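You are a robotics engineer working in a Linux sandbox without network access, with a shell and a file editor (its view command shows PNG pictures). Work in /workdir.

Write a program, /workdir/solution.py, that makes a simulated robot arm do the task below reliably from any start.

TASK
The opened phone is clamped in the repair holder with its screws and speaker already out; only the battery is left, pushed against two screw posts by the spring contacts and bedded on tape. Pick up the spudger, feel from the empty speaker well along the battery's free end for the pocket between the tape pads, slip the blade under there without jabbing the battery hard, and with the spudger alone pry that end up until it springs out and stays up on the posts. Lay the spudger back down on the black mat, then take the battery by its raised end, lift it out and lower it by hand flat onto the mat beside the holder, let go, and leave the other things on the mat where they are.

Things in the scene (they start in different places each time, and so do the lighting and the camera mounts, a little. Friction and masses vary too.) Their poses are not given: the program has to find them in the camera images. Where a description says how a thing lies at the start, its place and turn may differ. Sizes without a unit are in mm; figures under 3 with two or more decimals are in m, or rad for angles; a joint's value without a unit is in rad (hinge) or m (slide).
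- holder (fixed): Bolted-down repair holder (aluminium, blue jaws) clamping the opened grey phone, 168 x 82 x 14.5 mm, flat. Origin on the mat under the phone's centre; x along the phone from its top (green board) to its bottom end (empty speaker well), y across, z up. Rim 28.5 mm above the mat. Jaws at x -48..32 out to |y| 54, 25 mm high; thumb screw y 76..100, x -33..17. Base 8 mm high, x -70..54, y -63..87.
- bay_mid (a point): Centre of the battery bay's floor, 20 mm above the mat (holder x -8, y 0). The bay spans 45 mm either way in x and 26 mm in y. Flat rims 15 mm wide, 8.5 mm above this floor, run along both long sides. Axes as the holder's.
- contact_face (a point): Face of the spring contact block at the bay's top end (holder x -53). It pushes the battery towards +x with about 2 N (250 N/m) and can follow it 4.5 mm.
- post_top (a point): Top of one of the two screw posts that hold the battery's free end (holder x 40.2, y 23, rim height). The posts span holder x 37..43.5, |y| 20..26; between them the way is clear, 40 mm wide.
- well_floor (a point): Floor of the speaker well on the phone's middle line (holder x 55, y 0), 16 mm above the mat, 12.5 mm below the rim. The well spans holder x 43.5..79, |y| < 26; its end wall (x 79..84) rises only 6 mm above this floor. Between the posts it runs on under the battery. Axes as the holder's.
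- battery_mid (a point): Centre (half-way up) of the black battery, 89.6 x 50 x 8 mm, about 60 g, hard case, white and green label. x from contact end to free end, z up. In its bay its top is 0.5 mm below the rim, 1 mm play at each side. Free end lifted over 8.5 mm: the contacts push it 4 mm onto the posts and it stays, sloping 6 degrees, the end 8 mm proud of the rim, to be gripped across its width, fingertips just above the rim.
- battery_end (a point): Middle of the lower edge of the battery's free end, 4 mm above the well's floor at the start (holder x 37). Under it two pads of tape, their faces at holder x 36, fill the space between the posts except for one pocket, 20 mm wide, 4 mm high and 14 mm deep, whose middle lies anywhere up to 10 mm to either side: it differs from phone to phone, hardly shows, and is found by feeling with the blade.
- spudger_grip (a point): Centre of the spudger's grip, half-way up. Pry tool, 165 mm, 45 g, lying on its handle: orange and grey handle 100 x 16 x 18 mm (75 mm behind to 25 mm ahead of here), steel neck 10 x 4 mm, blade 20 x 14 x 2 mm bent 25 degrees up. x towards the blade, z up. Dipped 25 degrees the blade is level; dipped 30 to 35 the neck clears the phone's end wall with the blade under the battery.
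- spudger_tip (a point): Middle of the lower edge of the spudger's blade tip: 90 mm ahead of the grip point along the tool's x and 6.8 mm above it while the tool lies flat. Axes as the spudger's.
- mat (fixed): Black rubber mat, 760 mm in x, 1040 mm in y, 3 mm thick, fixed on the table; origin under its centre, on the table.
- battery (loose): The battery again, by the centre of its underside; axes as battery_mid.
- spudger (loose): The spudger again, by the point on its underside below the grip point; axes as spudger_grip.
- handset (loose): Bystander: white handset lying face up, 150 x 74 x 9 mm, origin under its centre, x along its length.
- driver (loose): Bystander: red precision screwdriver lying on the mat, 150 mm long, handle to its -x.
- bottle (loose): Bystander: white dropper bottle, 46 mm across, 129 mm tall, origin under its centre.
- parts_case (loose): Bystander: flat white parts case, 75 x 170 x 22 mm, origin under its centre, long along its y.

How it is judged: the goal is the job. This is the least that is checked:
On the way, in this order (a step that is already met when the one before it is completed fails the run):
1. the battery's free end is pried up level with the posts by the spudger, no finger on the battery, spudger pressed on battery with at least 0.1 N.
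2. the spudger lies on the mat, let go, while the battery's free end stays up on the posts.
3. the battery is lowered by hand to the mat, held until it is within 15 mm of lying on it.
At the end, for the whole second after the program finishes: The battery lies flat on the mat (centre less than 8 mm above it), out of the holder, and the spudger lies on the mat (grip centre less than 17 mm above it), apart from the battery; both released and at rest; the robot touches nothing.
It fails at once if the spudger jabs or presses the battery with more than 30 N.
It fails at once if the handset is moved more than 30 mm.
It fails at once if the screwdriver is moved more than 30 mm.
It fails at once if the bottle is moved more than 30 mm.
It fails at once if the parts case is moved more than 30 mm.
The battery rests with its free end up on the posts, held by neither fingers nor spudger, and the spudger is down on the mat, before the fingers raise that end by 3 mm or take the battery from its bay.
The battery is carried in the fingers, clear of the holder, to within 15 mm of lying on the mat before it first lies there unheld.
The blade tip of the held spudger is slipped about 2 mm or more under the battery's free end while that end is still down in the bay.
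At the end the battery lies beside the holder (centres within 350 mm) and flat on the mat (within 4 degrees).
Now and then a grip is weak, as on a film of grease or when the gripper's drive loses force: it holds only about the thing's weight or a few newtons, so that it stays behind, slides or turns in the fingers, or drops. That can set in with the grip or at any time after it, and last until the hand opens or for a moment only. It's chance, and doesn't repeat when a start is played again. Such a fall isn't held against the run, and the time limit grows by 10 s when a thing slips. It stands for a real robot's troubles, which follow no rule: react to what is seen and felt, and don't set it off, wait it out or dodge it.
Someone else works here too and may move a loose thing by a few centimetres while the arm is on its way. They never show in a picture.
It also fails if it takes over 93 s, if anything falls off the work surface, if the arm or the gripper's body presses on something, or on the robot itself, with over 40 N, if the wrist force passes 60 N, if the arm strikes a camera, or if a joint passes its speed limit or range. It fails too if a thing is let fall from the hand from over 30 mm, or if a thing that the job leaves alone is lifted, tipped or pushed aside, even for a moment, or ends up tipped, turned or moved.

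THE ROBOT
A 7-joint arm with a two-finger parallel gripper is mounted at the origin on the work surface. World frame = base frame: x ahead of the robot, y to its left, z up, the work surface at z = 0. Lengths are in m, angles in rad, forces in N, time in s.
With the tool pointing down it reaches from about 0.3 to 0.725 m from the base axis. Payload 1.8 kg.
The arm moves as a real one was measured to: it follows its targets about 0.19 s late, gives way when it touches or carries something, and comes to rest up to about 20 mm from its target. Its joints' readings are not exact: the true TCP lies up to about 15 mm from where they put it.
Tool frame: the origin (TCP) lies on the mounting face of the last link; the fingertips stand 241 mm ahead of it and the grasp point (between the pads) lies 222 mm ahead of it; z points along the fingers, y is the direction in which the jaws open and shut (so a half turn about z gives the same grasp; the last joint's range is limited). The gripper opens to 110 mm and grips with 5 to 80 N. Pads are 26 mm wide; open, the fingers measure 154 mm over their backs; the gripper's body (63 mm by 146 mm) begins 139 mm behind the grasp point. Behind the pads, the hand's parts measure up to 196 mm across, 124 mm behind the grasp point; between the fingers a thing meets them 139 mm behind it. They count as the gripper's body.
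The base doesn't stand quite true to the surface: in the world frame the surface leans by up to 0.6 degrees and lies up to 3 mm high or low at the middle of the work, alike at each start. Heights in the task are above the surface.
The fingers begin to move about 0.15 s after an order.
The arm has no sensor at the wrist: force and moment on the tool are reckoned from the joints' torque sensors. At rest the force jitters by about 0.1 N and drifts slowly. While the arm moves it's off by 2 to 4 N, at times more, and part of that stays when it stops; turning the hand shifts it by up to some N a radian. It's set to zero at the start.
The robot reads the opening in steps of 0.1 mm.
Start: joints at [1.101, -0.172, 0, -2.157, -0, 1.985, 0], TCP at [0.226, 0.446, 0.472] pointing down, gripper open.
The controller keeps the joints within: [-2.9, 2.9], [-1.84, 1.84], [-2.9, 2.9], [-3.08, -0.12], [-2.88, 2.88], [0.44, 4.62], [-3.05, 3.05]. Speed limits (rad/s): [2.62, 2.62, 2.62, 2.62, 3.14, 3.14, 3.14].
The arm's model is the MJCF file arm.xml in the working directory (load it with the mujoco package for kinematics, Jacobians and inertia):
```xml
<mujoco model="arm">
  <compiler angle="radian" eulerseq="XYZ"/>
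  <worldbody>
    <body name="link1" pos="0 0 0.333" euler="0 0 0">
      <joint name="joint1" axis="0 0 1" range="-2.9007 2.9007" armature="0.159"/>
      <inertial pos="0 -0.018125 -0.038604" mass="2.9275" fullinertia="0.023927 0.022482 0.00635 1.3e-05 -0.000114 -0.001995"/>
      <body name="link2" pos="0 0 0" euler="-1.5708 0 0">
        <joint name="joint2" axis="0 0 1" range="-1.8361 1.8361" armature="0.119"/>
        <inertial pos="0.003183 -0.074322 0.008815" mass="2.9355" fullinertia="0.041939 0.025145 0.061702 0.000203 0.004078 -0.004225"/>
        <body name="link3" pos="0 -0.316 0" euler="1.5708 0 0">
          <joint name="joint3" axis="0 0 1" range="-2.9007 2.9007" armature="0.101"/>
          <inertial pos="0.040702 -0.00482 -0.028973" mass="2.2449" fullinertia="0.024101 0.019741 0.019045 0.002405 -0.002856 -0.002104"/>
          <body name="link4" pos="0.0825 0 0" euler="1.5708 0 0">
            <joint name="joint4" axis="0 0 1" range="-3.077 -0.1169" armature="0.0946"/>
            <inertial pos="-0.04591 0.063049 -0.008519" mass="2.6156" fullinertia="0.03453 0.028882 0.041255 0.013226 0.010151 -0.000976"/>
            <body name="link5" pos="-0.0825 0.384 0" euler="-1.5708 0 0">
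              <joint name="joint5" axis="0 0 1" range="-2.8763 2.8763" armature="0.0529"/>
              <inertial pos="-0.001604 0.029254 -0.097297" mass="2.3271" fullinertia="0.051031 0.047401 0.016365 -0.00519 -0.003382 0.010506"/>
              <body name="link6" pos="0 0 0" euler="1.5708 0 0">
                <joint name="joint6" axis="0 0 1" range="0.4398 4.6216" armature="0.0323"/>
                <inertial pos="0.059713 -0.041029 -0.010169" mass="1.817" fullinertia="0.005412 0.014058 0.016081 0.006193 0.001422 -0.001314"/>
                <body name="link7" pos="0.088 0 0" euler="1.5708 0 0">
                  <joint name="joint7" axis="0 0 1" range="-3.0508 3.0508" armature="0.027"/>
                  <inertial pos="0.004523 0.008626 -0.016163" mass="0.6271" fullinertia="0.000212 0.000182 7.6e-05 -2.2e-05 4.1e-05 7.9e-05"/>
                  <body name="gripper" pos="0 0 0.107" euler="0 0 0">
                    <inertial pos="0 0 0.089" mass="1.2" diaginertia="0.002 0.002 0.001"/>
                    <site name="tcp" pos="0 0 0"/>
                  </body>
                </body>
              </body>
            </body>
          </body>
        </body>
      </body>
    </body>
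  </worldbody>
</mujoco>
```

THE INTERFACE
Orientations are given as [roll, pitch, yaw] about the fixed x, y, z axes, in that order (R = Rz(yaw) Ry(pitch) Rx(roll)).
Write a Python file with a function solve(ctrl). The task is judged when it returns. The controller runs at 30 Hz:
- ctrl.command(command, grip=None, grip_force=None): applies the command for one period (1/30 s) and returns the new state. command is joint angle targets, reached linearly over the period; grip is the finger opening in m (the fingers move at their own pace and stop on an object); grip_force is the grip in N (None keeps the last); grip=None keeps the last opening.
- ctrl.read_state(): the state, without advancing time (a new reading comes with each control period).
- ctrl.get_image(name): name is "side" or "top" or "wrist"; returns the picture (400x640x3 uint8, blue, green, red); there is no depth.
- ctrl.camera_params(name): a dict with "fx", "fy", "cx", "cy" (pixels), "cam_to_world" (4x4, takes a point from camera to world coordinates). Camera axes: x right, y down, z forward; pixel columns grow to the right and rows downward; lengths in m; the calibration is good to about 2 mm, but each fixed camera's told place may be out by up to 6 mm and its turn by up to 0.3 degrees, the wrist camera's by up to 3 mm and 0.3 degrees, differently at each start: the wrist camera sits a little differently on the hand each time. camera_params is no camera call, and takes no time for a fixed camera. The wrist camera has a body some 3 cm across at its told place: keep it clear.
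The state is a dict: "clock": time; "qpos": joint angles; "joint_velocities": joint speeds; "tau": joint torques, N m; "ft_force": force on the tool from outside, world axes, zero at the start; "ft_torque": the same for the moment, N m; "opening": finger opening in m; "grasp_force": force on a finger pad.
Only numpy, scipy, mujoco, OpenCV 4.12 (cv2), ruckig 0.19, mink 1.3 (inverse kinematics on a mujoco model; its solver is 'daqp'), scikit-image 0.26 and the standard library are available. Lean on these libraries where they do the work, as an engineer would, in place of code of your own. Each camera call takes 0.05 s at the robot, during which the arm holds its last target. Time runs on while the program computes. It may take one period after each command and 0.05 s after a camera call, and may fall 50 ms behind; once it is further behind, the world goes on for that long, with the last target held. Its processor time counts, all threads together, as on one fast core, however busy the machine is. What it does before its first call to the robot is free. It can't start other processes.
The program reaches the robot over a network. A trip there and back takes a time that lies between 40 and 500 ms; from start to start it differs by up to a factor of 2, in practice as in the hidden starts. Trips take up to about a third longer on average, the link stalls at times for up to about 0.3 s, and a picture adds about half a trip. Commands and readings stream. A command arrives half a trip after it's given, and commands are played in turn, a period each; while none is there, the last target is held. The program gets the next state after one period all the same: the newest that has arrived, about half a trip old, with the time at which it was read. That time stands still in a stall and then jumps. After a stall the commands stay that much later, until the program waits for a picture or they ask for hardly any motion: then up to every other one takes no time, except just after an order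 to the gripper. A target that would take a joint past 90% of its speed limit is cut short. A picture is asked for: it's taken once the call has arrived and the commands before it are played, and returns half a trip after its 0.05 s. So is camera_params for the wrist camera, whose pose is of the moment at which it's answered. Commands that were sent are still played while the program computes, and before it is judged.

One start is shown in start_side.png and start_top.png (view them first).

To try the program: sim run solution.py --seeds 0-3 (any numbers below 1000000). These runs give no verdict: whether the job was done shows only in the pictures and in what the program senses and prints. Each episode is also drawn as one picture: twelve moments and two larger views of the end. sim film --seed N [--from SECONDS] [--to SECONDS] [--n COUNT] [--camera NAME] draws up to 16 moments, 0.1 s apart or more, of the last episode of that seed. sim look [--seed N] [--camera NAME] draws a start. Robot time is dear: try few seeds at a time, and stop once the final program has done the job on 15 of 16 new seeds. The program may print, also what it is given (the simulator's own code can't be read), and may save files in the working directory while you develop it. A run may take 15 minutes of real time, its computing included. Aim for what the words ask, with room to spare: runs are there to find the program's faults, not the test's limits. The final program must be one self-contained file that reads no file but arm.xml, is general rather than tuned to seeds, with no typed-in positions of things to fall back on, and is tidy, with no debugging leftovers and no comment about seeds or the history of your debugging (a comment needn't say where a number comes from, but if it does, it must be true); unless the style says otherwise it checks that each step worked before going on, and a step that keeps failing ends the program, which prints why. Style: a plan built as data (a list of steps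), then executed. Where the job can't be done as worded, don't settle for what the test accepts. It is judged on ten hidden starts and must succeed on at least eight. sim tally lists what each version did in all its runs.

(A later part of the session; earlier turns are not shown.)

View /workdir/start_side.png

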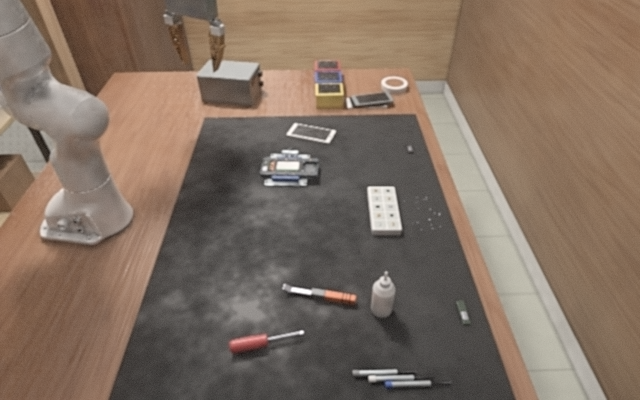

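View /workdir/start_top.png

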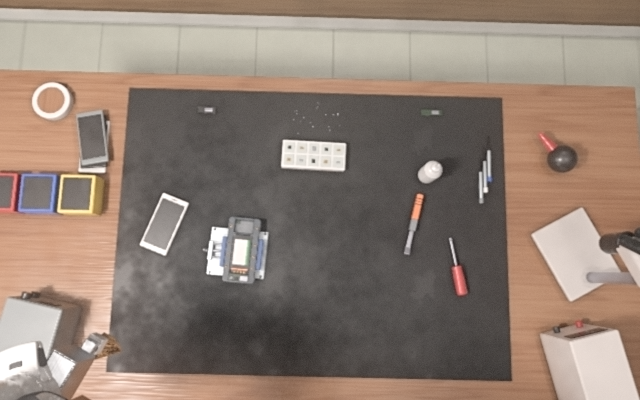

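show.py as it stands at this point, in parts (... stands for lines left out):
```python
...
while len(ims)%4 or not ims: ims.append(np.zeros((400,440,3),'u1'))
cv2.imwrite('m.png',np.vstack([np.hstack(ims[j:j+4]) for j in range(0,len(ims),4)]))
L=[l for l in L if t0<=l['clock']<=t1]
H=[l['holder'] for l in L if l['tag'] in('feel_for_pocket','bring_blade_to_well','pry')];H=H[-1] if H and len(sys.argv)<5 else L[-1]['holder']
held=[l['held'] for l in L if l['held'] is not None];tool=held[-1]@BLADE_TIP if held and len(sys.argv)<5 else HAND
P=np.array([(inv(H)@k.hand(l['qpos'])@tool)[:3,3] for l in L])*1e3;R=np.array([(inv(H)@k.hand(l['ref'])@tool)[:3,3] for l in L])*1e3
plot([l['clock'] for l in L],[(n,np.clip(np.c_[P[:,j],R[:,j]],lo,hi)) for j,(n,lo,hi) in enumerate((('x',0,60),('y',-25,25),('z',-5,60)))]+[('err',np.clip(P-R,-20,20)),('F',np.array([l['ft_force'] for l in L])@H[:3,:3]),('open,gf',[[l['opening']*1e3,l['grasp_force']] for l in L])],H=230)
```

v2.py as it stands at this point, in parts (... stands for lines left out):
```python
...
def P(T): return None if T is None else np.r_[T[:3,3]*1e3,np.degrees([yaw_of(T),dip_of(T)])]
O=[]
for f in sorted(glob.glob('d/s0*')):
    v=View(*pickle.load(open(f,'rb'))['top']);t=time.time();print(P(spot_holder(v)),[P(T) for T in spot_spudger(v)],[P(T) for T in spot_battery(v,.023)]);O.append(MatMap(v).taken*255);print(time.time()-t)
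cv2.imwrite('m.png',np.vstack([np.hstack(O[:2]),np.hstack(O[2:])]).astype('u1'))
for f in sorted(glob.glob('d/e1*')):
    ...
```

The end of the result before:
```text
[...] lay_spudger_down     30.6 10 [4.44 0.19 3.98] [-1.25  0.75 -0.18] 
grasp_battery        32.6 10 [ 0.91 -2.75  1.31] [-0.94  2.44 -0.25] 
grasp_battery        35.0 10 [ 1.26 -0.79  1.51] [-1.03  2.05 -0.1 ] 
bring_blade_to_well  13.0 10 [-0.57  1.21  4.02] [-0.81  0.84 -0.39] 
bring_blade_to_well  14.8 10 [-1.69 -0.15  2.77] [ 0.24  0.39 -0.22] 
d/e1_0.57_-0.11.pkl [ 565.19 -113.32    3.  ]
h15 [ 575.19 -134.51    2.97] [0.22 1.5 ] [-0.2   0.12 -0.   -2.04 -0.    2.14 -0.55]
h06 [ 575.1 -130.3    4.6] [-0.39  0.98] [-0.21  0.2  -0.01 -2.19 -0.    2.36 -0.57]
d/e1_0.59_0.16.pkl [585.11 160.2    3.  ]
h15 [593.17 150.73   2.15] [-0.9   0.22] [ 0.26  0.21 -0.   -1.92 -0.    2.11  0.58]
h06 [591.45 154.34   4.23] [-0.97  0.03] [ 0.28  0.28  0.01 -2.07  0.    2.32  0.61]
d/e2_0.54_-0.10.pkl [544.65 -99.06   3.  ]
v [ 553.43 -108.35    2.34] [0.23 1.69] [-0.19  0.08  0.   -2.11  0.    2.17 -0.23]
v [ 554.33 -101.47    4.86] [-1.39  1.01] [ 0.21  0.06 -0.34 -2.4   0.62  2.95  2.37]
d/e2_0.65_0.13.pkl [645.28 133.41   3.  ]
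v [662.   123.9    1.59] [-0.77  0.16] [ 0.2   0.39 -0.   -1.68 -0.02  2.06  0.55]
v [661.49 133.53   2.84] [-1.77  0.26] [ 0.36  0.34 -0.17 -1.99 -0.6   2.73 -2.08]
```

```bash
cd /workdir; cat > v7.py <<'E'
from solution import *
import pickle,glob
ims=[]
for f in sorted(glob.glob('d/e1*')):
    L,I=pickle.load(open(f,'rb'));ims+=[i[1] for i in I if i[0] in('s05',)]
L,I=pickle.load(open('d/r_0967.pkl','rb'));ims+=[I[1]['image'],I[2]['image']]
O=[]
for im in ims:
    b,g,r=cv2.split(im.astype('f4'));c=lambda x:x[130:350,280:420]
    O.append(np.vstack([c(im),cv2.cvtColor(np.clip(c(r-b)*2,0,255).astype('u1'),8),cv2.cvtColor((c(r-b>40)*120+c(r-b>55)*120).astype('u1'),8)]))
cv2.imwrite('m.png',cv2.resize(np.hstack(O),None,fx=1.6,fy=1.6))
print(ims[0][230,335:350],ims[0][230,310:325])
E
python v7.py
```

View /workdir/m.png

```text
[[228 250 255]
 [229 247 252]
 [230 246 248]
 [230 246 248]
 [228 245 247]
 [226 245 248]
 [224 244 248]
 [221 244 247]
 [219 244 248]
 [216 243 248]
 [211 242 250]
 [207 243 255]
 [202 242 255]
 [184 225 254]
 [169 205 240]] [[105 106 114]
 [107 108 116]
 [110 111 120]
 [111 112 121]
 [113 114 123]
 [109 110 119]
 [109 110 119]
 [111 112 122]
 [111 113 122]
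 [115 116 126]
 [117 118 128]
 [113 114 124]
 [115 116 127]
 [120 121 132]
 [116 118 129]]
```

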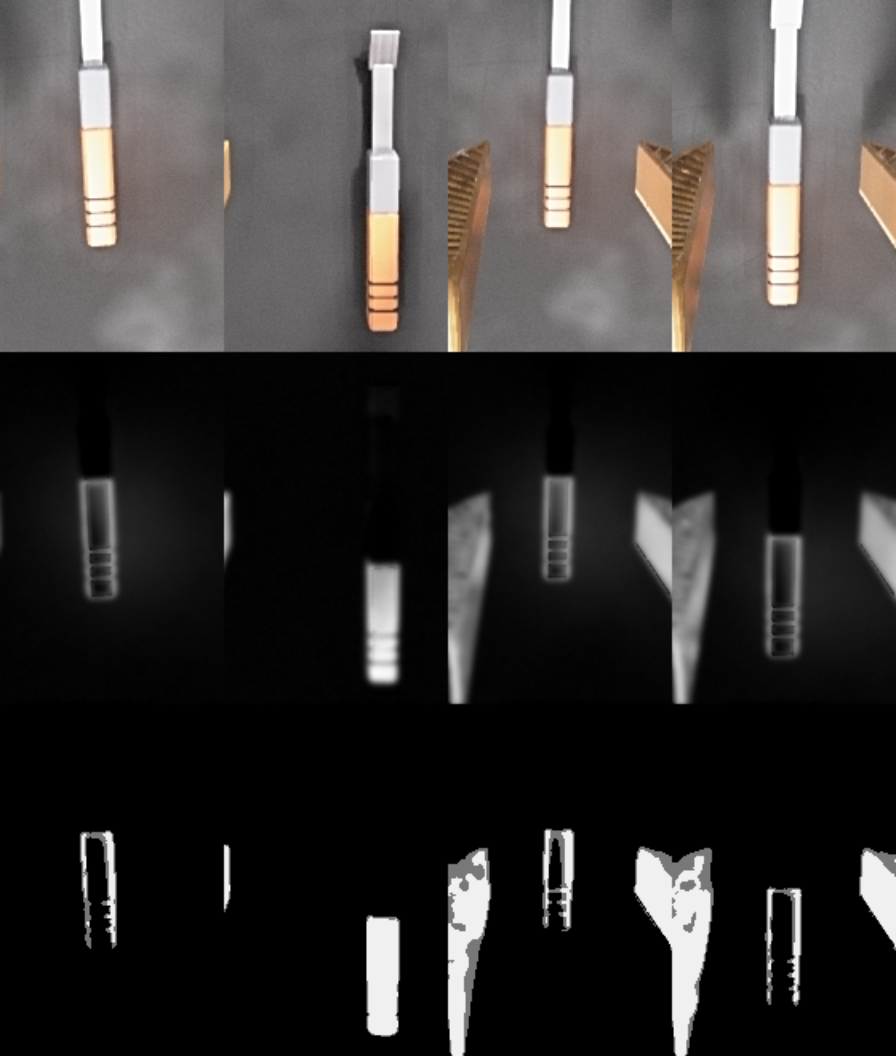

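```bash
cd /workdir; python - <<'E'
s=open('solution.py').read()
def rep(a,b):
    global s
    assert s.count(a)==1,(s.count(a),a);s=s.replace(a,b)
def between(a,b,new):
    global s
    i=s.index(a);j=s.index(b,i) if b else len(s);s=s[:i]+new+s[j:]
rep("(-46, -16, 14, 60)","(-46.1, -15.9, 14.3, 59.9)")
rep("0.7 * inertia","inertia")
rep('''        before = self.shortfall(tool) @ direction if self.is_still() else 0.0
''','')
rep("held_back = self.shortfall(tool) @ direction - before","held_back = self.shortfall(tool) @ direction")
rep("if held_back > 12 * MM or (held_back > 5 * MM and len(self.recent) == 5 and advance < speed * DT):",
    "stopped = len(self.recent) == 5 and advance < speed * DT\n                if held_back > 0.6 * speed + 4 * MM or (stopped and held_back > 5 * MM):")
rep("@ direction - before > 2.5 * MM","@ direction > 3 * MM")
rep('''        self.order = {"grip": opening, "grip_force": force}
''','''        self.order = {"grip": opening, "grip_force": force}
        self.grip_force = force
''')
rep("def set_fingers(self, opening, force=None)","def set_fingers(self, opening, force=40)")
rep("        self.order = {}\n        self.recent =","        self.order = {}\n        self.grip_force = 0\n        self.recent =")
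between("    def holds(self","# ------",'''    def holds(self, width):
        """Whether a thing of that width is between the fingers; the soft pads give a few mm."""
        return -6 * MM < self.state["opening"] - width < 2 * MM

    def holds_firmly(self, width):
        return self.holds(width) and self.state["grasp_force"] > 0.5 * self.grip_force


''')
rep("None, cv2.INTER_LINEAR)","None, cv2.INTER_LINEAR, borderMode=cv2.BORDER_REPLICATE)")
between("def spot_spudger","def spot_battery",'''def spot_spudger(view):
    """Rough poses that the spudger may have, lying flat: from its orange handle, then from its shape."""
    blue, green, red = view.channels()
    warmth = red - blue
    orange = (warmth > np.where(red > 225, 15, 55)) & (green - blue > 0.18 * warmth) & (red > 130)
    orange = cv2.morphologyEx(orange.astype(np.uint8), cv2.MORPH_CLOSE, np.ones((5, 5)))
    bright = cv2.morphologyEx(view.brightness, cv2.MORPH_TOPHAT, np.ones((41, 41))) > 50
    bright = cv2.morphologyEx(bright.astype(np.uint8), cv2.MORPH_CLOSE, np.ones((5, 5)))
    top = MAT_TOP + 2 * HANDLE_HALF_HEIGHT
    front = np.array([[x, 0, 4] for x in range(-2, 70, 4)]) * MM
    poses = [max(both_ways(bar, ORANGE_CENTRE), key=lambda T: view.mean_brightness(apply(T, front)))
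             for bar in view.bars(orange, top, (0.04, 0.095), (0.008, 0.034))]
    for bar in view.bars(bright, top, (0.135, 0.19), (0.01, 0.035)):
        poses += [T for T in both_ways(bar, HANDLE_HALF_HEIGHT * Z)
                  if view.sample(view.project(apply(T, [[ORANGE_CENTRE]])), warmth * (green > blue + 8)) > 10]
    return poses


''')
rep("def spot_holder(view):",'''def both_ways(bar, feature):
    """The two flat poses of a thing that has this bar, along its x, at the point `feature`."""
    centre, axis = bar
    return [pose(centre, np.arctan2(axis[1], axis[0]) + turn) @ pose(-feature) for turn in (0, np.pi)]


def spot_holder(view):''')
between("    poses = []\n    for centre, axis in view.bars(green","def best_fit",'''    return [max(both_ways(bar, STRIPE_CENTRE), key=lambda T: view.mean_brightness(apply(T, label)))
            for bar in view.bars(green - (red + blue) / 2 > 28, z + 8 * MM, (0.035, 0.085), (0.001, 0.014))]


''')
between("class MatMap","def grid(",'''class MatMap:
    """Where the mat is free and where the bottle stands, from the top picture."""
    CELL = 4 * MM

    def __init__(self, view):
        self.origin = np.array([0.1, -0.6, MAT_TOP])
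        i, j = np.mgrid[:225, :300]
        self.cells = np.dstack([i, j, 0 * i]) * self.CELL
        picture = view.sample(view.project(self.origin + self.cells), cv2.GaussianBlur(view.image, (0, 0), 0.8))
        bright = picture.max(axis=2)
        background = cv2.morphologyEx(bright, cv2.MORPH_OPEN, np.ones((25, 25)))
        sharp = cv2.morphologyEx(bright, cv2.MORPH_GRADIENT, np.ones((3, 3))) > 40
        plain = ~((sharp & (bright - background > 45)) | (np.ptp(picture, axis=2) > 35))
        regions = cv2.connectedComponents(plain.astype(np.uint8), connectivity=4)[1]
        self.taken = regions != np.bincount(regions[plain]).argmax()

    def tall(self):
        """The bottle: of the things on the mat, it alone is between 32 and 66 mm wide."""
        def wider_than(width):
            core = self.distance_to(~self.taken) > width / 2
            return self.distance_to(core)

        return (wider_than(32 * MM) < 18 * MM) & (wider_than(66 * MM) > 45 * MM)

    def boxes(self, T, boxes, margin=0.0):
        local = apply(inv(T), self.origin + self.cells)
        x, y = local[..., 0], local[..., 1]
        return np.any([(x > x0 - margin) & (x < x1 + margin) & (y > y0 - margin) & (y < y1 + margin)
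                       for x0, x1, y0, y1 in boxes], axis=0)

    def distance_to(self, mask):
        return np.minimum(cv2.distanceTransform((~mask).astype(np.uint8), cv2.DIST_L2, 5), 1000) * self.CELL

    def clearance(self, points, taken):
        cells = np.rint((points[..., :2] - self.origin[:2]) / self.CELL).astype(int)
        cells = np.clip(cells, 0, np.array(taken.shape) - 1)
        return self.distance_to(taken)[cells[..., 0], cells[..., 1]]

    def free_place(self, near, footprint, taken, extra_turn=0.0):
        """A hand pose close to `near` with room round the footprint, turned with the arm's bearing."""
        spots = (self.origin + self.cells[::3, ::3]).reshape(-1, 3)
        distance = norm(spots[:, :2] - near[:2, 3], axis=1)
        radius = norm(spots[:, :2], axis=1)
        keep = (radius > 0.38) & (radius < 0.68) & (distance < 0.28)
        spots, distance = spots[keep], distance[keep]
        yaw = yaw_of(near) + extra_turn + np.arctan2(spots[:, 1], spots[:, 0]) - np.arctan2(near[1, 3], near[0, 3])
        covered = (spots[:, 0] + 1j * spots[:, 1])[:, None] + np.exp(1j * yaw)[:, None] * (footprint @ [1, 1j])
        room = self.clearance(np.dstack([covered.real, covered.imag]), taken).min(axis=1)
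        best = np.argmax(np.minimum(room, 35 * MM) - 0.1 * distance)
        require(room[best] > 10 * MM, "there is no free place on the mat")
        return pose(spots[best], yaw[best])


''')
between("PRY_DIP =",None,'''PRY_DIP = np.radians(30)
SPUDGER_GRASP = pose(np.array([5, 0, -7.5]) * MM)       # the hand, in the spudger's frame
BATTERY_GRASP = pose(np.array([31, 0, 1]) * MM, np.pi)  # the hand, in the battery's frame
SPUDGER_BOX = np.array([[-75, 90, -8, 8]]) * MM
SPUDGER_FOOTPRINT = np.vstack([grid(-80, 85, -8, 8), grid(-13, 13, -45, 45)])
BATTERY_FOOTPRINT = np.vstack([grid(-15, 75, -25, 25), grid(-13, 13, -50, 50)])

# Holder x of the blade's tip: going down into the well, between probes, and fully in the pocket.
ENTRY, STANDOFF, INSERTED = 44 * MM, 40 * MM, 25 * MM
# Holder y of the probes. The blade has 6 mm of play in the pocket, so they are 4 mm apart.
PROBES = np.array([8, 4, 0, -4, -8, -10.5, -6, -2, 2, 6, 10.5]) * MM


class Job:
    """The steps of the plan, and what they have found out so far."""

    def __init__(self, ctrl):
        self.ctrl = ctrl
        self.arm = Arm(ctrl, Kinematics())
        self.map = None
        self.holder = self.spudger = self.battery = None    # poses in the world
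        self.held = None            # pose of the held thing in the hand
        self.pinch = HAND           # where the wrist camera sees the middle between the fingertips
        self.mat_height = MAT_TOP   # as the fingertips felt it
        self.holder_measured = False
        self.pocket = None          # holder y at which the blade went in
        self.pried = False
        self.battery_source = None  # hand pose in which the battery was gripped

    # -- shared looks

    def look(self, camera="wrist"):
        return View(self.ctrl.get_image(camera), self.ctrl.camera_params(camera))

    def two_looks(self):
        """Wrist pictures from here and from a little aside, which together show height and tilt."""
        views = [self.look()]
        self.arm.line(self.arm.aim() @ pose([-20 * MM, -50 * MM, 0]))
        self.arm.settle()
        return views + [self.look()]

    def search(self, what, spot, shape):
        """Looks all over the mat for a thing that is not where it was."""
        for height in (0.12, 0.26):
            self.rise_to(height)
            self.arm.settle()
            for camera in ("wrist", "top", "side"):
                view = self.look(camera)
                found = best_fit([view], spot(view), shape, spread_of([10, 10, 10], [3, 5, 8]), 0.6)
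                if found is not None:
                    return pose(found[:3, 3], yaw_of(found))
        raise StepFailed(f"the {what} is nowhere to be seen")

    def update_holder(self, view, leeway, lean_weight=10):
        seen = measure_holder(view, self.holder, leeway, lean_weight)
        if not self.holder_measured:
            self.map.origin[:2] += (seen - self.holder)[:2, 3]
        self.holder, self.holder_measured = seen, True

    def on_holder(self, T, reach):
        """Whether a thing that reaches that far either way along its x lies over the holder."""
        axis = apply(T, np.linspace(-reach, reach, 9)[:, None] * X)
        return self.map.clearance(axis, self.map.boxes(self.holder, HOLDER_BOXES)).min() < 5 * MM

    def battery_is_up(self, view):
        """Whether the free end of the label is nearer to its raised place than to its place in the bay."""
        down, up = self.holder @ BATTERY_DOWN, self.holder @ BATTERY_UP
        seen = best_fit([view], [down, up], LABEL_OUTLINE, spread_of([3, 1.5, 1], [1, 3, 2]), 0.45)
        require(seen is not None, "the battery's label is not seen in the bay")
        low, high, now = (view.project(apply(T, LABEL_END)) for T in (down, up, seen))
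        return (now - low) @ (high - low) > 0.65 * norm(high - low) ** 2

    def seen_in_hand(self, shape, spread, least):
        """The held thing's pose in the hand, if it is seen about where it should be."""
        view, hand = self.look(), self.arm.where()
        seen = best_fit([view], [hand @ self.held], shape, spread, least)
        return None if seen is None else inv(hand) @ seen

    # -- shared moves

    def rise_to(self, z):
        aim = self.arm.aim()
        if aim[2, 3] < z - 2 * MM:
            self.arm.line(at_height(aim, z))

    def travel(self, T, tool=HAND):
        """Swings to T; high up if the way would lead low over the mat or close by the bottle."""
        arm = self.arm
        path = arm.path_to(T, tool)
        reach = np.c_[SPUDGER_FOOTPRINT, np.zeros(len(SPUDGER_FOOTPRINT))]
        swept = np.array([apply(arm.kin.hand(q), reach) for q in path[::3] + [arm.ref]])
        by_bottle = (self.map.clearance(swept, self.map.tall()) < 30 * MM) & (swept[..., 2] < 0.15)
        if by_bottle.any() or swept[..., 2].min() < 0.045:
            self.rise_to(0.17)
            arm.follow(arm.path_to(at_height(T, max(0.17, T[2, 3])), tool))
            arm.line(T, tool)
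        else:
            arm.follow(path)

    def grip_at(self, grasp, tool, width, force, limit):
        """Feels down for what lies under the fingertips, then closes them just clear of it."""
        arm = self.arm
        arm.line(shifted(grasp, 6 * MM * Z), tool)
        touched = arm.touch(-Z, 6 * MM + limit, tool)
        if touched:
            arm.line(at_height(grasp, arm.where(tool)[2, 3] + 1.5 * MM), tool)
            arm.settle()
        arm.set_fingers(0.0, force)
        arm.wait_for_fingers()
        require(arm.holds_firmly(width), "the fingers have no firm grip")

    def set_down(self, place, opening, askew):
        """Lowers the hand over the place until what it holds lies on the mat, and lets go."""
        arm = self.arm
        if not askew:
            arm.line(at_height(place, self.mat_height + 13 * MM))
        reached = arm.touch(-Z, arm.aim()[2, 3] - self.mat_height + 20 * MM, speed=0.04 if askew else 0.02)
        if reached and arm.where()[2, 3] > self.mat_height + 10 * MM:
            # One end came down first: a light grip lets the thing swivel flat.
            arm.set_fingers(0.0, 5)
            arm.line(at_height(arm.aim(), self.mat_height + 2 * MM), speed=0.04)
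            arm.settle()
        require(reached, "the hand did not find the mat")
        arm.line(at_height(arm.aim(), arm.where()[2, 3] - 1 * MM))
        lies = arm.where(self.held)
        self.let_go(opening)
        return lies

    def let_go(self, opening):
        self.arm.set_fingers(opening)
        self.arm.wait_for_fingers()
        self.held = None
        self.rise_to(0.08)

    def free_place(self, footprint, taken, extra_turn=0.0):
        near = self.holder @ BATTERY_UP @ BATTERY_GRASP
        taken = taken | self.map.taken | self.map.boxes(self.holder, HOLDER_BOXES)
        return self.map.free_place(near, footprint, taken, extra_turn)

    # -- the blade

    @property
    def tip(self):
        return self.held @ BLADE_TIP

    def tip_position(self):
        """Measured place of the blade's tip in the holder's frame."""
        return (inv(self.holder) @ self.arm.where(self.tip))[:3, 3]

    def tip_pose(self, x, y, z):
        return self.holder @ pose([x, y, z], np.pi, PRY_DIP)

    def move_tip(self, x, y, z, speed=0.25):
        self.arm.line(self.tip_pose(x, y, z), self.tip, speed)

    def check_spudger_grip(self):
        require(self.arm.holds_firmly(HANDLE_WIDTH), "the grip on the spudger has failed")

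    def leave_well(self):
        """Draws the blade back from under the battery, below its raised end, and then up."""
        x, y, z = self.tip_position()
        if z < 0.05 and norm([x - ENTRY, y]) < 0.04:
            if x < STANDOFF:
                z = min(z, WELL_FLOOR + 6 * MM)
                self.move_tip(x + 2 * MM, y, z, 0.03)
                self.move_tip(48 * MM, y, z + 1 * MM, 0.05)
            self.move_tip(52 * MM, y, 0.058)

    # -- steps with the spudger

    def survey(self):
        view = self.look("top")
        self.holder = spot_holder(view)
        self.spudger = best_fit([view], spot_spudger(view), SPUDGER_OUTLINE,
                                spread_of([8, 8, 1], [0.3, 0.3, 6]), 0.5)
        require(self.spudger is not None, "the spudger is not in the top picture")
        self.map = MatMap(view)
        self.map.taken &= ~(self.map.boxes(self.holder, HOLDER_BOXES, 15 * MM)
                            | self.map.boxes(self.spudger, SPUDGER_BOX, 15 * MM))

    def see_spudger(self):
        view = self.look()
        guesses = spot_spudger(view) + ([] if self.spudger is None else [self.spudger])
        return best_fit([view], guesses, SPUDGER_OUTLINE, spread_of([10, 10, 8], [0.3, 0.3, 6]), 0.6)

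    def find_spudger(self):
        arm = self.arm
        arm.set_fingers(0.07)
        if self.spudger is None:
            self.spudger = self.search("spudger", spot_spudger, SPUDGER_OUTLINE)
        self.travel(pose([*self.spudger[:2, 3], 0.085], yaw_of(self.spudger)))
        arm.settle()
        if self.on_holder(self.spudger, 80 * MM) and self.holder_measured:
            views = self.two_looks()
            guesses = [shifted(T, lift * Z) @ pose(dip=dip) for T in spot_spudger(views[0]) + [self.spudger]
                       for lift, dip in ((0, 0), (8 * MM, -0.2), (25 * MM, 0))]
            self.spudger = best_fit(views, guesses, SPUDGER_OUTLINE, spread_of([10, 10, 15], [0.3, 15, 6]), 0.45)
        else:
            self.spudger = self.see_spudger()
        require(self.spudger is not None, "the spudger is not under the hand")

    def grasp_spudger(self):
        arm = self.arm
        on_mat = abs(dip_of(self.spudger)) < 0.05 and self.spudger[2, 3] < self.mat_height + 24 * MM
        for _ in range(3):
            grasp = self.spudger @ SPUDGER_GRASP
            above = shifted(grasp, 24 * MM * Z)
            if abs(wrap(yaw_of(grasp) - yaw_of(arm.aim()))) > 0.2:
                self.rise_to(0.085)
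                self.travel(at_height(above, 0.085))
            arm.line(above)
            arm.settle(1.5 * MM)
            if not on_mat:
                break
            before, self.spudger = self.spudger, self.see_spudger()
            require(self.spudger is not None, "the spudger is not between the fingers")
            if norm((self.spudger - before)[:2, 3]) < 8 * MM:
                break
        arm.set_fingers(0.045)
        self.grip_at(self.spudger @ SPUDGER_GRASP, HAND, HANDLE_WIDTH, 80, 18 * MM if on_mat else 2 * MM)
        self.held = inv(SPUDGER_GRASP)
        if on_mat:
            self.mat_height = arm.where()[2, 3] - 1.5 * MM

    def lift_spudger(self):
        arm = self.arm
        if self.on_holder(self.spudger, 80 * MM):
            arm.line(shifted(arm.aim(), 35 * MM * (Z - arm.aim()[:3, 0])), speed=0.06)
        self.rise_to(0.075)
        arm.settle()
        self.check_spudger_grip()
        seen = self.seen_in_hand(STEEL_OUTLINE, spread_of([5, 4, 0.3], [0.1, 0.3, 1]), 0.7)
        require(seen is not None, "the spudger does not sit straight in the fingers")
        self.held, self.pinch = seen, pose(seen[1, 3] * Y)

    def lower_blade_into_well(self):
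        arm = self.arm
        self.travel(self.tip_pose(-5 * MM, 0, 0.07), self.tip)
        arm.settle()
        self.check_spudger_grip()
        self.update_holder(self.look(), 35 * MM)
        y = PROBES[0] if self.pocket is None else self.pocket
        self.move_tip(ENTRY, y, RIM + 12 * MM)
        arm.settle(0.8 * MM, self.tip)
        view = self.look()
        self.update_holder(view, 6 * MM, 80)
        self.move_tip(ENTRY - 1 * MM, y, WELL_FLOOR + 8 * MM, 0.06)
        require(arm.touch(-Z, 22 * MM, self.tip), "the blade did not find the well's floor")
        self.check_spudger_grip()
        error = self.tip_position()[2] - WELL_FLOOR
        require(abs(error) < 8 * MM, "the blade did not stop on the well's floor")
        # The camera gave the line of sight to the tip; the floor tells how far along it the tip is.
        sight = self.tip[:3, 3] - apply(inv(arm.where()), view.camera[:3, 3] + (arm.where() - self.hand_at_look)[:3, 3])
        self.held = shifted(self.held, -error * sight / (arm.where()[2, :3] @ sight))

    def feel_for_pocket(self):
        """Pushes the blade lightly along the floor at one place after another, until it goes in."""
        arm = self.arm
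        z = WELL_FLOOR - 3 * MM
        for y in PROBES if self.pocket is None else [self.pocket, *PROBES]:
            self.move_tip(STANDOFF, y, z, 0.04)
            arm.settle()
            self.move_tip(INSERTED + 2 * MM, y, z, 0.03)
            arm.settle()
            self.check_spudger_grip()
            if self.tip_position()[0] < PAD_FACE - 4.5 * MM:
                self.pocket = self.tip_position()[1]
                self.move_tip(INSERTED - 1 * MM, self.pocket, z + 1 * MM, 0.03)
                return
            self.move_tip(PAD_FACE + 1 * MM, y, z, 0.06)
        raise StepFailed("the blade found no pocket")

    def pry(self):
        arm = self.arm
        z = WELL_FLOOR - 2 * MM
        for lift in (12 * MM, 15 * MM):
            while self.tip_position()[2] < WELL_FLOOR + lift - 2 * MM:
                z += 10 * MM * DT
                arm.put(self.tip_pose(INSERTED - 1 * MM, self.pocket, z), self.tip)
                self.check_spudger_grip()
                require(arm.shortfall(self.tip)[2] < 30 * MM, "the battery's end does not give")
            z = WELL_FLOOR + lift
            self.move_tip(INSERTED, self.pocket, z)
            arm.settle()
            if self.battery_is_up(self.look()):
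                return
        raise StepFailed("the battery's end did not come up")

    def withdraw_blade(self):
        self.leave_well()
        self.arm.settle()
        self.pried = self.battery_is_up(self.look())
        require(self.pried, "the battery's end did not stay up")

    def lay_spudger_down(self):
        """Lays the spudger where it leaves the best place free for the battery."""
        arm = self.arm
        require(arm.holds(HANDLE_WIDTH), "the spudger has dropped")
        for_battery = self.map.boxes(self.free_place(BATTERY_FOOTPRINT, False), np.array([[-15, 75, -50, 50]]) * MM)
        place = self.free_place(SPUDGER_FOOTPRINT, for_battery, 0.3 * np.sign(arm.ref[6]))
        self.travel(at_height(place, 0.07))
        arm.settle()
        require(arm.holds(HANDLE_WIDTH), "the spudger has dropped")
        straight = self.seen_in_hand(STEEL_OUTLINE, spread_of([3, 1, 0.3], [0.1, 0.3, 0.3]), 0.8) is not None
        self.spudger = self.set_down(place, 0.045, askew=not straight)

    def check_spudger_lies(self):
        self.arm.settle()
        self.spudger = self.see_spudger()
        require(self.spudger is not None, "the spudger is not where it was laid")

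    # -- steps with the battery

    def find_battery(self):
        arm = self.arm
        arm.set_fingers(0.066)
        expected = self.holder @ BATTERY_UP if self.battery is None else self.battery
        self.travel(pose([*(expected @ BATTERY_GRASP)[:2, 3], 0.08], yaw_of(expected) + np.pi))
        arm.settle()
        view = self.look()
        if self.battery is None:
            self.update_holder(view, 25 * MM)
            self.pried = self.battery_is_up(view)
            require(self.pried, "the battery's end is not up on the posts", resume="find the spudger")
            self.battery = self.holder @ BATTERY_UP
            return
        views = self.two_looks()
        guesses = [T for z in (0, 15 * MM, 30 * MM) for T in spot_battery(view, self.mat_height + z)]
        seen = best_fit(views, guesses, LABEL_OUTLINE, spread_of([10, 10, 15], [15, 15, 8]), 0.6)
        require(seen is not None, "the battery is not under the hand")
        self.battery = seen

    def grasp_battery(self):
        arm = self.arm
        grasp = self.battery @ BATTERY_GRASP
        in_bay = norm((inv(self.holder) @ self.battery - BATTERY_UP)[:3, 3]) < 7 * MM
        if in_bay:
            grasp = self.holder @ pose([(inv(self.holder) @ grasp)[0, 3], 0, RIM + 1 * MM], np.pi)
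        if abs(wrap(yaw_of(grasp) - yaw_of(arm.aim()))) > 0.2:
            self.travel(at_height(grasp, 0.08), self.pinch)
        arm.line(shifted(grasp, 22 * MM * Z), self.pinch)
        supported = in_bay or not self.on_holder(self.battery, 45 * MM)
        self.grip_at(grasp, self.pinch, BATTERY_WIDTH, 40, 14 * MM if supported else 1 * MM)
        # The touch is surer than the picture about the height.
        self.held = inv(arm.where()) @ shifted(self.battery, (arm.where(self.pinch) - grasp)[2, 3] * Z)
        self.battery_source = arm.aim()

    def lift_battery(self):
        arm = self.arm
        expected = inv(arm.where()) @ self.battery
        arm.line(shifted(arm.aim(), 3 * MM * self.battery[:3, 0] + 8 * MM * Z), speed=0.04)
        clear = max(arm.aim(self.held)[2, 3] + 10 * MM, self.holder[2, 3] + RIM + 14 * MM)
        arm.line(pose([*arm.aim(self.held)[:2, 3], clear], yaw_of(self.battery)), self.held)
        arm.settle()
        require(arm.holds_firmly(BATTERY_WIDTH), "the grip on the battery has failed")
        view = self.look()
        seen = best_fit([view], [arm.where() @ expected], LABEL_OUTLINE, spread_of([3, 3, 1], [1, 1, 2]), 0.8)
        require(seen is not None, "the battery did not come up level with the hand")

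    def lay_battery_down(self):
        arm = self.arm
        place = self.free_place(BATTERY_FOOTPRINT, self.map.boxes(self.spudger, SPUDGER_BOX)) @ self.held
        over = pose([*place[:2, 3], arm.aim(self.held)[2, 3]], yaw_of(place))
        arm.line(over, self.held)
        require(arm.holds(BATTERY_WIDTH), "the battery has dropped")
        self.battery = self.set_down(arm.aim(), 0.07, askew=False, width=BATTERY_WIDTH)

    def check_battery_lies(self):
        self.arm.settle()
        view = self.look()
        seen = best_fit([view], spot_battery(view, self.mat_height) + [self.battery], LABEL_OUTLINE,
                        spread_of([10, 10, 8], [2, 2, 6]), 0.75)
        require(seen is not None, "the battery is not where it was laid")
        self.battery = seen
        require(seen[2, 3] < self.mat_height + 14 * MM and not self.on_holder(seen, 45 * MM),
                "the battery does not lie flat on the mat")

    # -- recoveries: each leaves the hand empty and raised

    def free_hand_of_spudger(self):
        arm = self.arm
        if self.held is not None and arm.holds(HANDLE_WIDTH):
            if self.holder_measured:
                self.leave_well()
            try:
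                return self.lay_spudger_down()
            except StepFailed as failure:
                print(f"  while putting the spudger down: {failure}")
        if self.held is not None:
            self.spudger = None
        self.let_go(0.045)

    def free_hand_of_battery(self):
        arm = self.arm
        if self.held is not None and arm.holds(BATTERY_WIDTH):
            arm.line(shifted(self.battery_source, 2 * MM * (Z + self.battery[:3, 0])), speed=0.05)
            arm.line(self.battery_source)
        self.let_go(0.066)
        self.battery = self.search("battery", lambda view: spot_battery(view, self.mat_height + 10 * MM), LABEL_OUTLINE)


# ---------------------------------------------------------------- the plan

@dataclass(frozen=True)
class Step:
    name: str
    action: Callable[[Job], None]
    recover: Callable[[Job], None] = None   # run after a failure
    resume: str = None                      # the step to go on with then; None repeats this one
    before_prying: bool = False             # left out once the battery's end is up
    tries: int = 3


REGRASP_SPUDGER = dict(recover=Job.free_hand_of_spudger, resume="find the spudger")
REGRASP_BATTERY = dict(recover=Job.free_hand_of_battery, resume="find the battery")

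PLAN = [
    Step("survey the mat", Job.survey),
    Step("find the spudger", Job.find_spudger, **REGRASP_SPUDGER),
    Step("grasp the spudger", Job.grasp_spudger, **REGRASP_SPUDGER),
    Step("lift the spudger", Job.lift_spudger, **REGRASP_SPUDGER),
    Step("lower the blade into the well", Job.lower_blade_into_well, **REGRASP_SPUDGER, before_prying=True),
    Step("feel for the pocket", Job.feel_for_pocket, **REGRASP_SPUDGER, before_prying=True),
    Step("pry the battery's end up", Job.pry, **REGRASP_SPUDGER, before_prying=True),
    Step("withdraw the blade", Job.withdraw_blade, **REGRASP_SPUDGER, before_prying=True),
    Step("lay the spudger down", Job.lay_spudger_down, **REGRASP_SPUDGER),
    Step("check that the spudger lies", Job.check_spudger_lies, **REGRASP_SPUDGER),
    Step("find the battery", Job.find_battery, **REGRASP_BATTERY),
    Step("grasp the battery", Job.grasp_battery, **REGRASP_BATTERY),
    Step("lift the battery", Job.lift_battery, **REGRASP_BATTERY),
    Step("lay the battery down", Job.lay_battery_down, **REGRASP_BATTERY),
    Step("check that the battery lies", Job.check_battery_lies, **REGRASP_BATTERY),
]


def solve(ctrl):
    job = Job(ctrl)
    names = [step.name for step in PLAN]
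    failures = Counter()
    index = 0
    while index < len(PLAN):
        step = PLAN[index]
        try:
            if not (step.before_prying and job.pried):
                step.action(job)
            index += 1
        except StepFailed as failure:
            failures[step.name] += 1
            print(f"{job.arm.state['clock']:.1f} s, {step.name}: {failure}")
            try:
                if step.recover and not failure.resume:
                    step.recover(job)
                require(failures[step.name] < step.tries, f"it failed {step.tries} times")
            except StepFailed as reason:
                print(f"Giving up at '{step.name}': {reason}")
                return
            index = names.index(failure.resume or step.resume or step.name)
    print("Done: the battery and the spudger lie on the mat.")
''')
rep('''        view = self.look()
        self.update_holder(view, 6 * MM, 80)
''','''        view = self.look()
        self.update_holder(view, 6 * MM, 80)
        sight = self.tip[:3, 3] - apply(inv(arm.where()), view.camera[:3, 3])
''')
rep('''        sight = self.tip[:3, 3] - apply(inv(arm.where()), view.camera[:3, 3] + (arm.where() - self.hand_at_look)[:3, 3])
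''','')
rep("STRIPE_CENTRE = np","LABEL_END = np.array([34.2, 0, 8]) * MM\nSTRIPE_CENTRE = np")
rep("def set_down(self, place, opening, askew):","def set_down(self, width, askew=False):")
rep('"""Lowers the hand over the place until what it holds lies on the mat, and lets go."""','"""Lowers the hand until the thing in it lies on the mat, and lets go; returns the thing\'s pose."""')
rep("arm.line(at_height(place, self.mat_height + 13 * MM))","arm.line(at_height(arm.aim(), self.mat_height + 13 * MM))")
rep('''        if reached and arm.where()[2, 3] > self.mat_height + 10 * MM:''','''        require(reached, "the hand did not find the mat")
        require(arm.holds(width), "the thing fell on the way down")
        if arm.where()[2, 3] > self.mat_height + 10 * MM:''')
rep('''        require(reached, "the hand did not find the mat")
        arm.line(at_height(arm.aim(), arm.where()''','''        arm.line(at_height(arm.aim(), arm.where()''')
rep("self.let_go(opening)\n        return lies","self.let_go(width + 22 * MM)\n        return lies")
rep("self.set_down(place, 0.045, askew=not straight)","self.set_down(HANDLE_WIDTH, askew=not straight)")
rep("self.set_down(arm.aim(), 0.07, askew=False, width=BATTERY_WIDTH)","self.set_down(BATTERY_WIDTH)")
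open('solution.py','w').write(s)
s=open('show.py').read().replace("('feel_for_pocket','bring_blade_to_well','pry')","('feel for the pocket',)").replace("held=[l['held'] for l in L if l['held'] is not None]","held=[l['held'] for l in L if l['held'] is not None and l['tag'][:3] in ('fee','low','pry','wit')]")
open('show.py','w').write(s)
E
sed -i 's/O.append(MatMap(v).taken\*255)/m=MatMap(v);O.append(m.taken*100+m.tall()*150)/' v2.py; python v2.py; rm d/r_*; sim run dev.py --seeds 1-2
```

View /workdir/m.png

```text
[544.7 -99.1   3.    4.2  -0. ] [array([566.5, 148.4,  12. ,  49. ,  -0. ]), array([567.9, 148.5,  12. ,  47.9,  -0. ])] []
0.041465044021606445
[585.1 160.2   3.  -18.5  -0. ] [array([ 536.6, -118.1,   12. ,  107.4,   -0. ]), array([620.8, 155.5,  12. , -17.1,  -0. ]), array([ 536.9, -118.4,   12. ,  107.4,   -0. ])] []
0.03215813636779785
[ 565.2 -113.3    3.    21.3   -0. ] [array([403.8, 171. ,  12. , -14.5,  -0. ]), array([403.4, 170.7,  12. , -15.1,  -0. ])] []
0.030631065368652344
[531.9  77.5   3.  -22.6  -0. ] [array([ 555.5, -168.7,   12. ,   42.9,   -0. ]), array([ 552.9, -170.8,   12. ,   43.1,   -0. ])] []
0.02666497230529785
H [ 565.2 -113.3    3.    21.3   -0. ]
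h15 [ 575.4 -134.2    3.3   20.5    0.1] [-8.1  0.3 20.9 -0.2  2.3] 1.0 [array([-6.6, -0.2, 20. ,  0.3, -0.1])] 0.05319380760192871
h06 [ 575.2 -130.1    4.7   20.8   -0.6] [-8.3  0.1 19.9 -0.2  0.3] 1.0 [array([-7.7,  0.2, 20.1,  0. ,  0.6])] 0.030577421188354492
S [array([403.8, 171. ,  12. , -14.5,  -0. ]), array([403.4, 170.7,  12. , -15.1,  -0. ])]
s15 [353.5 439.   12.  109.   -0. ] [353.4 445.1   8.5 109.4   0. ] 0.27419354838709675 0.01495361328125
s15 [422.  162.1  12.  -14.6  -0. ] [419.1 162.8  13.6 -15.   -0. ] 1.0 0.007615566253662109
s15 [426.2 161.3  12.  -14.9  -0. ] [419.1 162.8  13.6 -15.   -0. ] 1.0 0.007363319396972656
s05 [420.2 165.1  12.  -14.4  -0. ] [416.2 166.   13.  -14.7  -0.1] 1.0 0.008772611618041992
s05 [309.1  39.9  12.   60.3  -0. ] [293.2  28.8  -9.4  58.4   0. ] 0.2903225806451613 0.00962376594543457
s05 [425.3 163.9  12.  -14.6  -0. ] [416.2 166.   13.  -14.7  -0.1] 1.0 0.01262211799621582
H [585.1 160.2   3.  -18.5  -0. ]
h15 [593.3 150.7   2.3 -19.   -1.2] [-8.2  0.3 21.2 -0.2  2.4] 1.0 [array([-7.2, -0.1, 20.2, -0.2,  1.2])] 0.03066253662109375
h06 [591.6 154.3   4.3 -18.8  -1.4] [-7.8  0.1 20.4  0.1  0.1] 1.0 [array([-6. ,  0.1, 20.2, -0.5,  1.4])] 0.02552056312561035
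S [array([ 536.6, -118.1,   12. ,  107.4,   -0. ]), array([620.8, 155.5,  12. , -17.1,  -0. ]), array([ 536.9, -118.4,   12. ,  107.4,   -0. ])]
s15 [ 562.4 -142.9   12.   107.6   -0. ] [ 562.3 -142.8   19.1  107.4    0. ] 1.0 0.009607553482055664
s15 [ 561.7 -140.2   12.   107.4   -0. ] [ 562.3 -142.8   19.1  107.4    0. ] 1.0 0.006964683532714844
s05 [ 561.2 -138.3   12.   107.6   -0. ] [ 561.3 -139.2   18.8  107.6   -0. ] 0.9838709677419355 0.010661602020263672
s05 [ 560.2 -135.4   12.   107.6   -0. ] [ 561.3 -139.2   18.8  107.6   -0. ] 0.9838709677419355 0.009732961654663086
seed 1: ran (56.34 s, 0.39 s of it while the program computed)
  peaks (forces smoothed over 0.04 s; joint_speed as a share of its limit): {'wrist_N': 7.27, 'joint_speed': 0.61}
  printed:
      0.0 survey the mat open 110.5 gf 0 
      1.8 find the spudger open 70.0 gf 0 
      6.6 grasp the spudger open 13.1 gf 80 tip [ 34.8 261.9  16.8] held [-5.   0.   7.5]
      8.0 lift the spudger open 13.1 gf 80 tip [ 33.5 263.7  85.3] held [-6.3  1.2  7.5]
     14.2 lower the blade into the well open 13.1 gf 80 tip [45.2  7.  16. ] held [-6.4  1.3  8.8]
     17.8 feel for the pocket open 13.1 gf 80 tip [27.5  2.9 16.5] held [-6.4  1.3  8.8]
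     19.8 pry the battery's end up open 13.1 gf 80 tip [24.7  3.5 27.8] held [-6.4  1.3  8.8]
     22.0 withdraw the blade open 13.1 gf 80 tip [51.6  4.2 58.3] held [-6.4  1.3  8.8]
     27.8 lay the spudger down open 38.0 gf 0 
     28.5 check that the spudger lies open 38.0 gf 0 
     30.1 find the battery open 66.0 gf 0 
     33.6 grasp the battery open 42.5 gf 29 
    33.6 s, grasp the battery: the fingers have no firm grip
     39.1 find the battery open 66.0 gf 0 
     43.1 grasp the battery open 40.4 gf 40 
    43.1 s, grasp the battery: the fingers have no firm grip
     48.6 find the battery open 66.0 gf 0 
     52.2 grasp the battery open 41.1 gf 40 
    52.2 s, grasp the battery: the fingers have no firm grip
    Giving up at 'grasp the battery': it failed 3 times
    d/r_0967.pkl
seed 2: ran (47.44 s, 0.18 s of it while the program computed)
  peaks (forces smoothed over 0.04 s; joint_speed as a share of its limit): {'wrist_N': 8.83, 'joint_speed': 0.61}; upsets: ['spudger was moved 19 mm at 1.5 s']
  printed:
      0.0 survey the mat open 110.5 gf 0 
      2.6 find the spudger open 70.0 gf 0 
      7.2 grasp the spudger open 13.1 gf 80 tip [  19.3 -218.6   19.2] held [-5.   0.   7.5]
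      8.6 lift the spudger open 13.1 gf 80 tip [  20.1 -217.4   85.7] held [-4.9 -1.3  7.5]
     14.3 lower the blade into the well open 13.1 gf 80 tip [47.7  9.4 15.9] held [-4.6 -1.9  2.9]
     22.0 feel for the pocket open 13.1 gf 80 tip [27.8 -3.1 16.8] held [-4.6 -1.9  2.9]
     24.0 pry the battery's end up open 13.1 gf 80 tip [24.6 -4.  27.7] held [-4.6 -1.9  2.9]
     26.4 withdraw the blade open 13.1 gf 80 tip [51.4 -5.  58.2] held [-4.6 -1.9  2.9]
     32.8 lay the spudger down open 38.0 gf 0 
     33.5 check that the spudger lies open 38.0 gf 0 
     35.5 find the battery open 66.0 gf 0 
     39.0 grasp the battery open 45.8 gf 40 tip [85.8 -0.  45.9] held [31.4 -1.7 -5. ]
     40.4 lift the battery open 45.8 gf 40 tip [90.1 -0.  50.9] held [31.4 -1.7 -5. ]
     45.3 lay the battery down open 72.1 gf 0 
     45.8 check that the battery lies open 72.1 gf 0 
    Done: the battery and the spudger lie on the mat.
    d/r_1367.pkl
seed 1 drawn, picture: /workdir/pics/film_13_1.png
seed 2 drawn, picture: /workdir/pics/film_13_2.png
2 run
```

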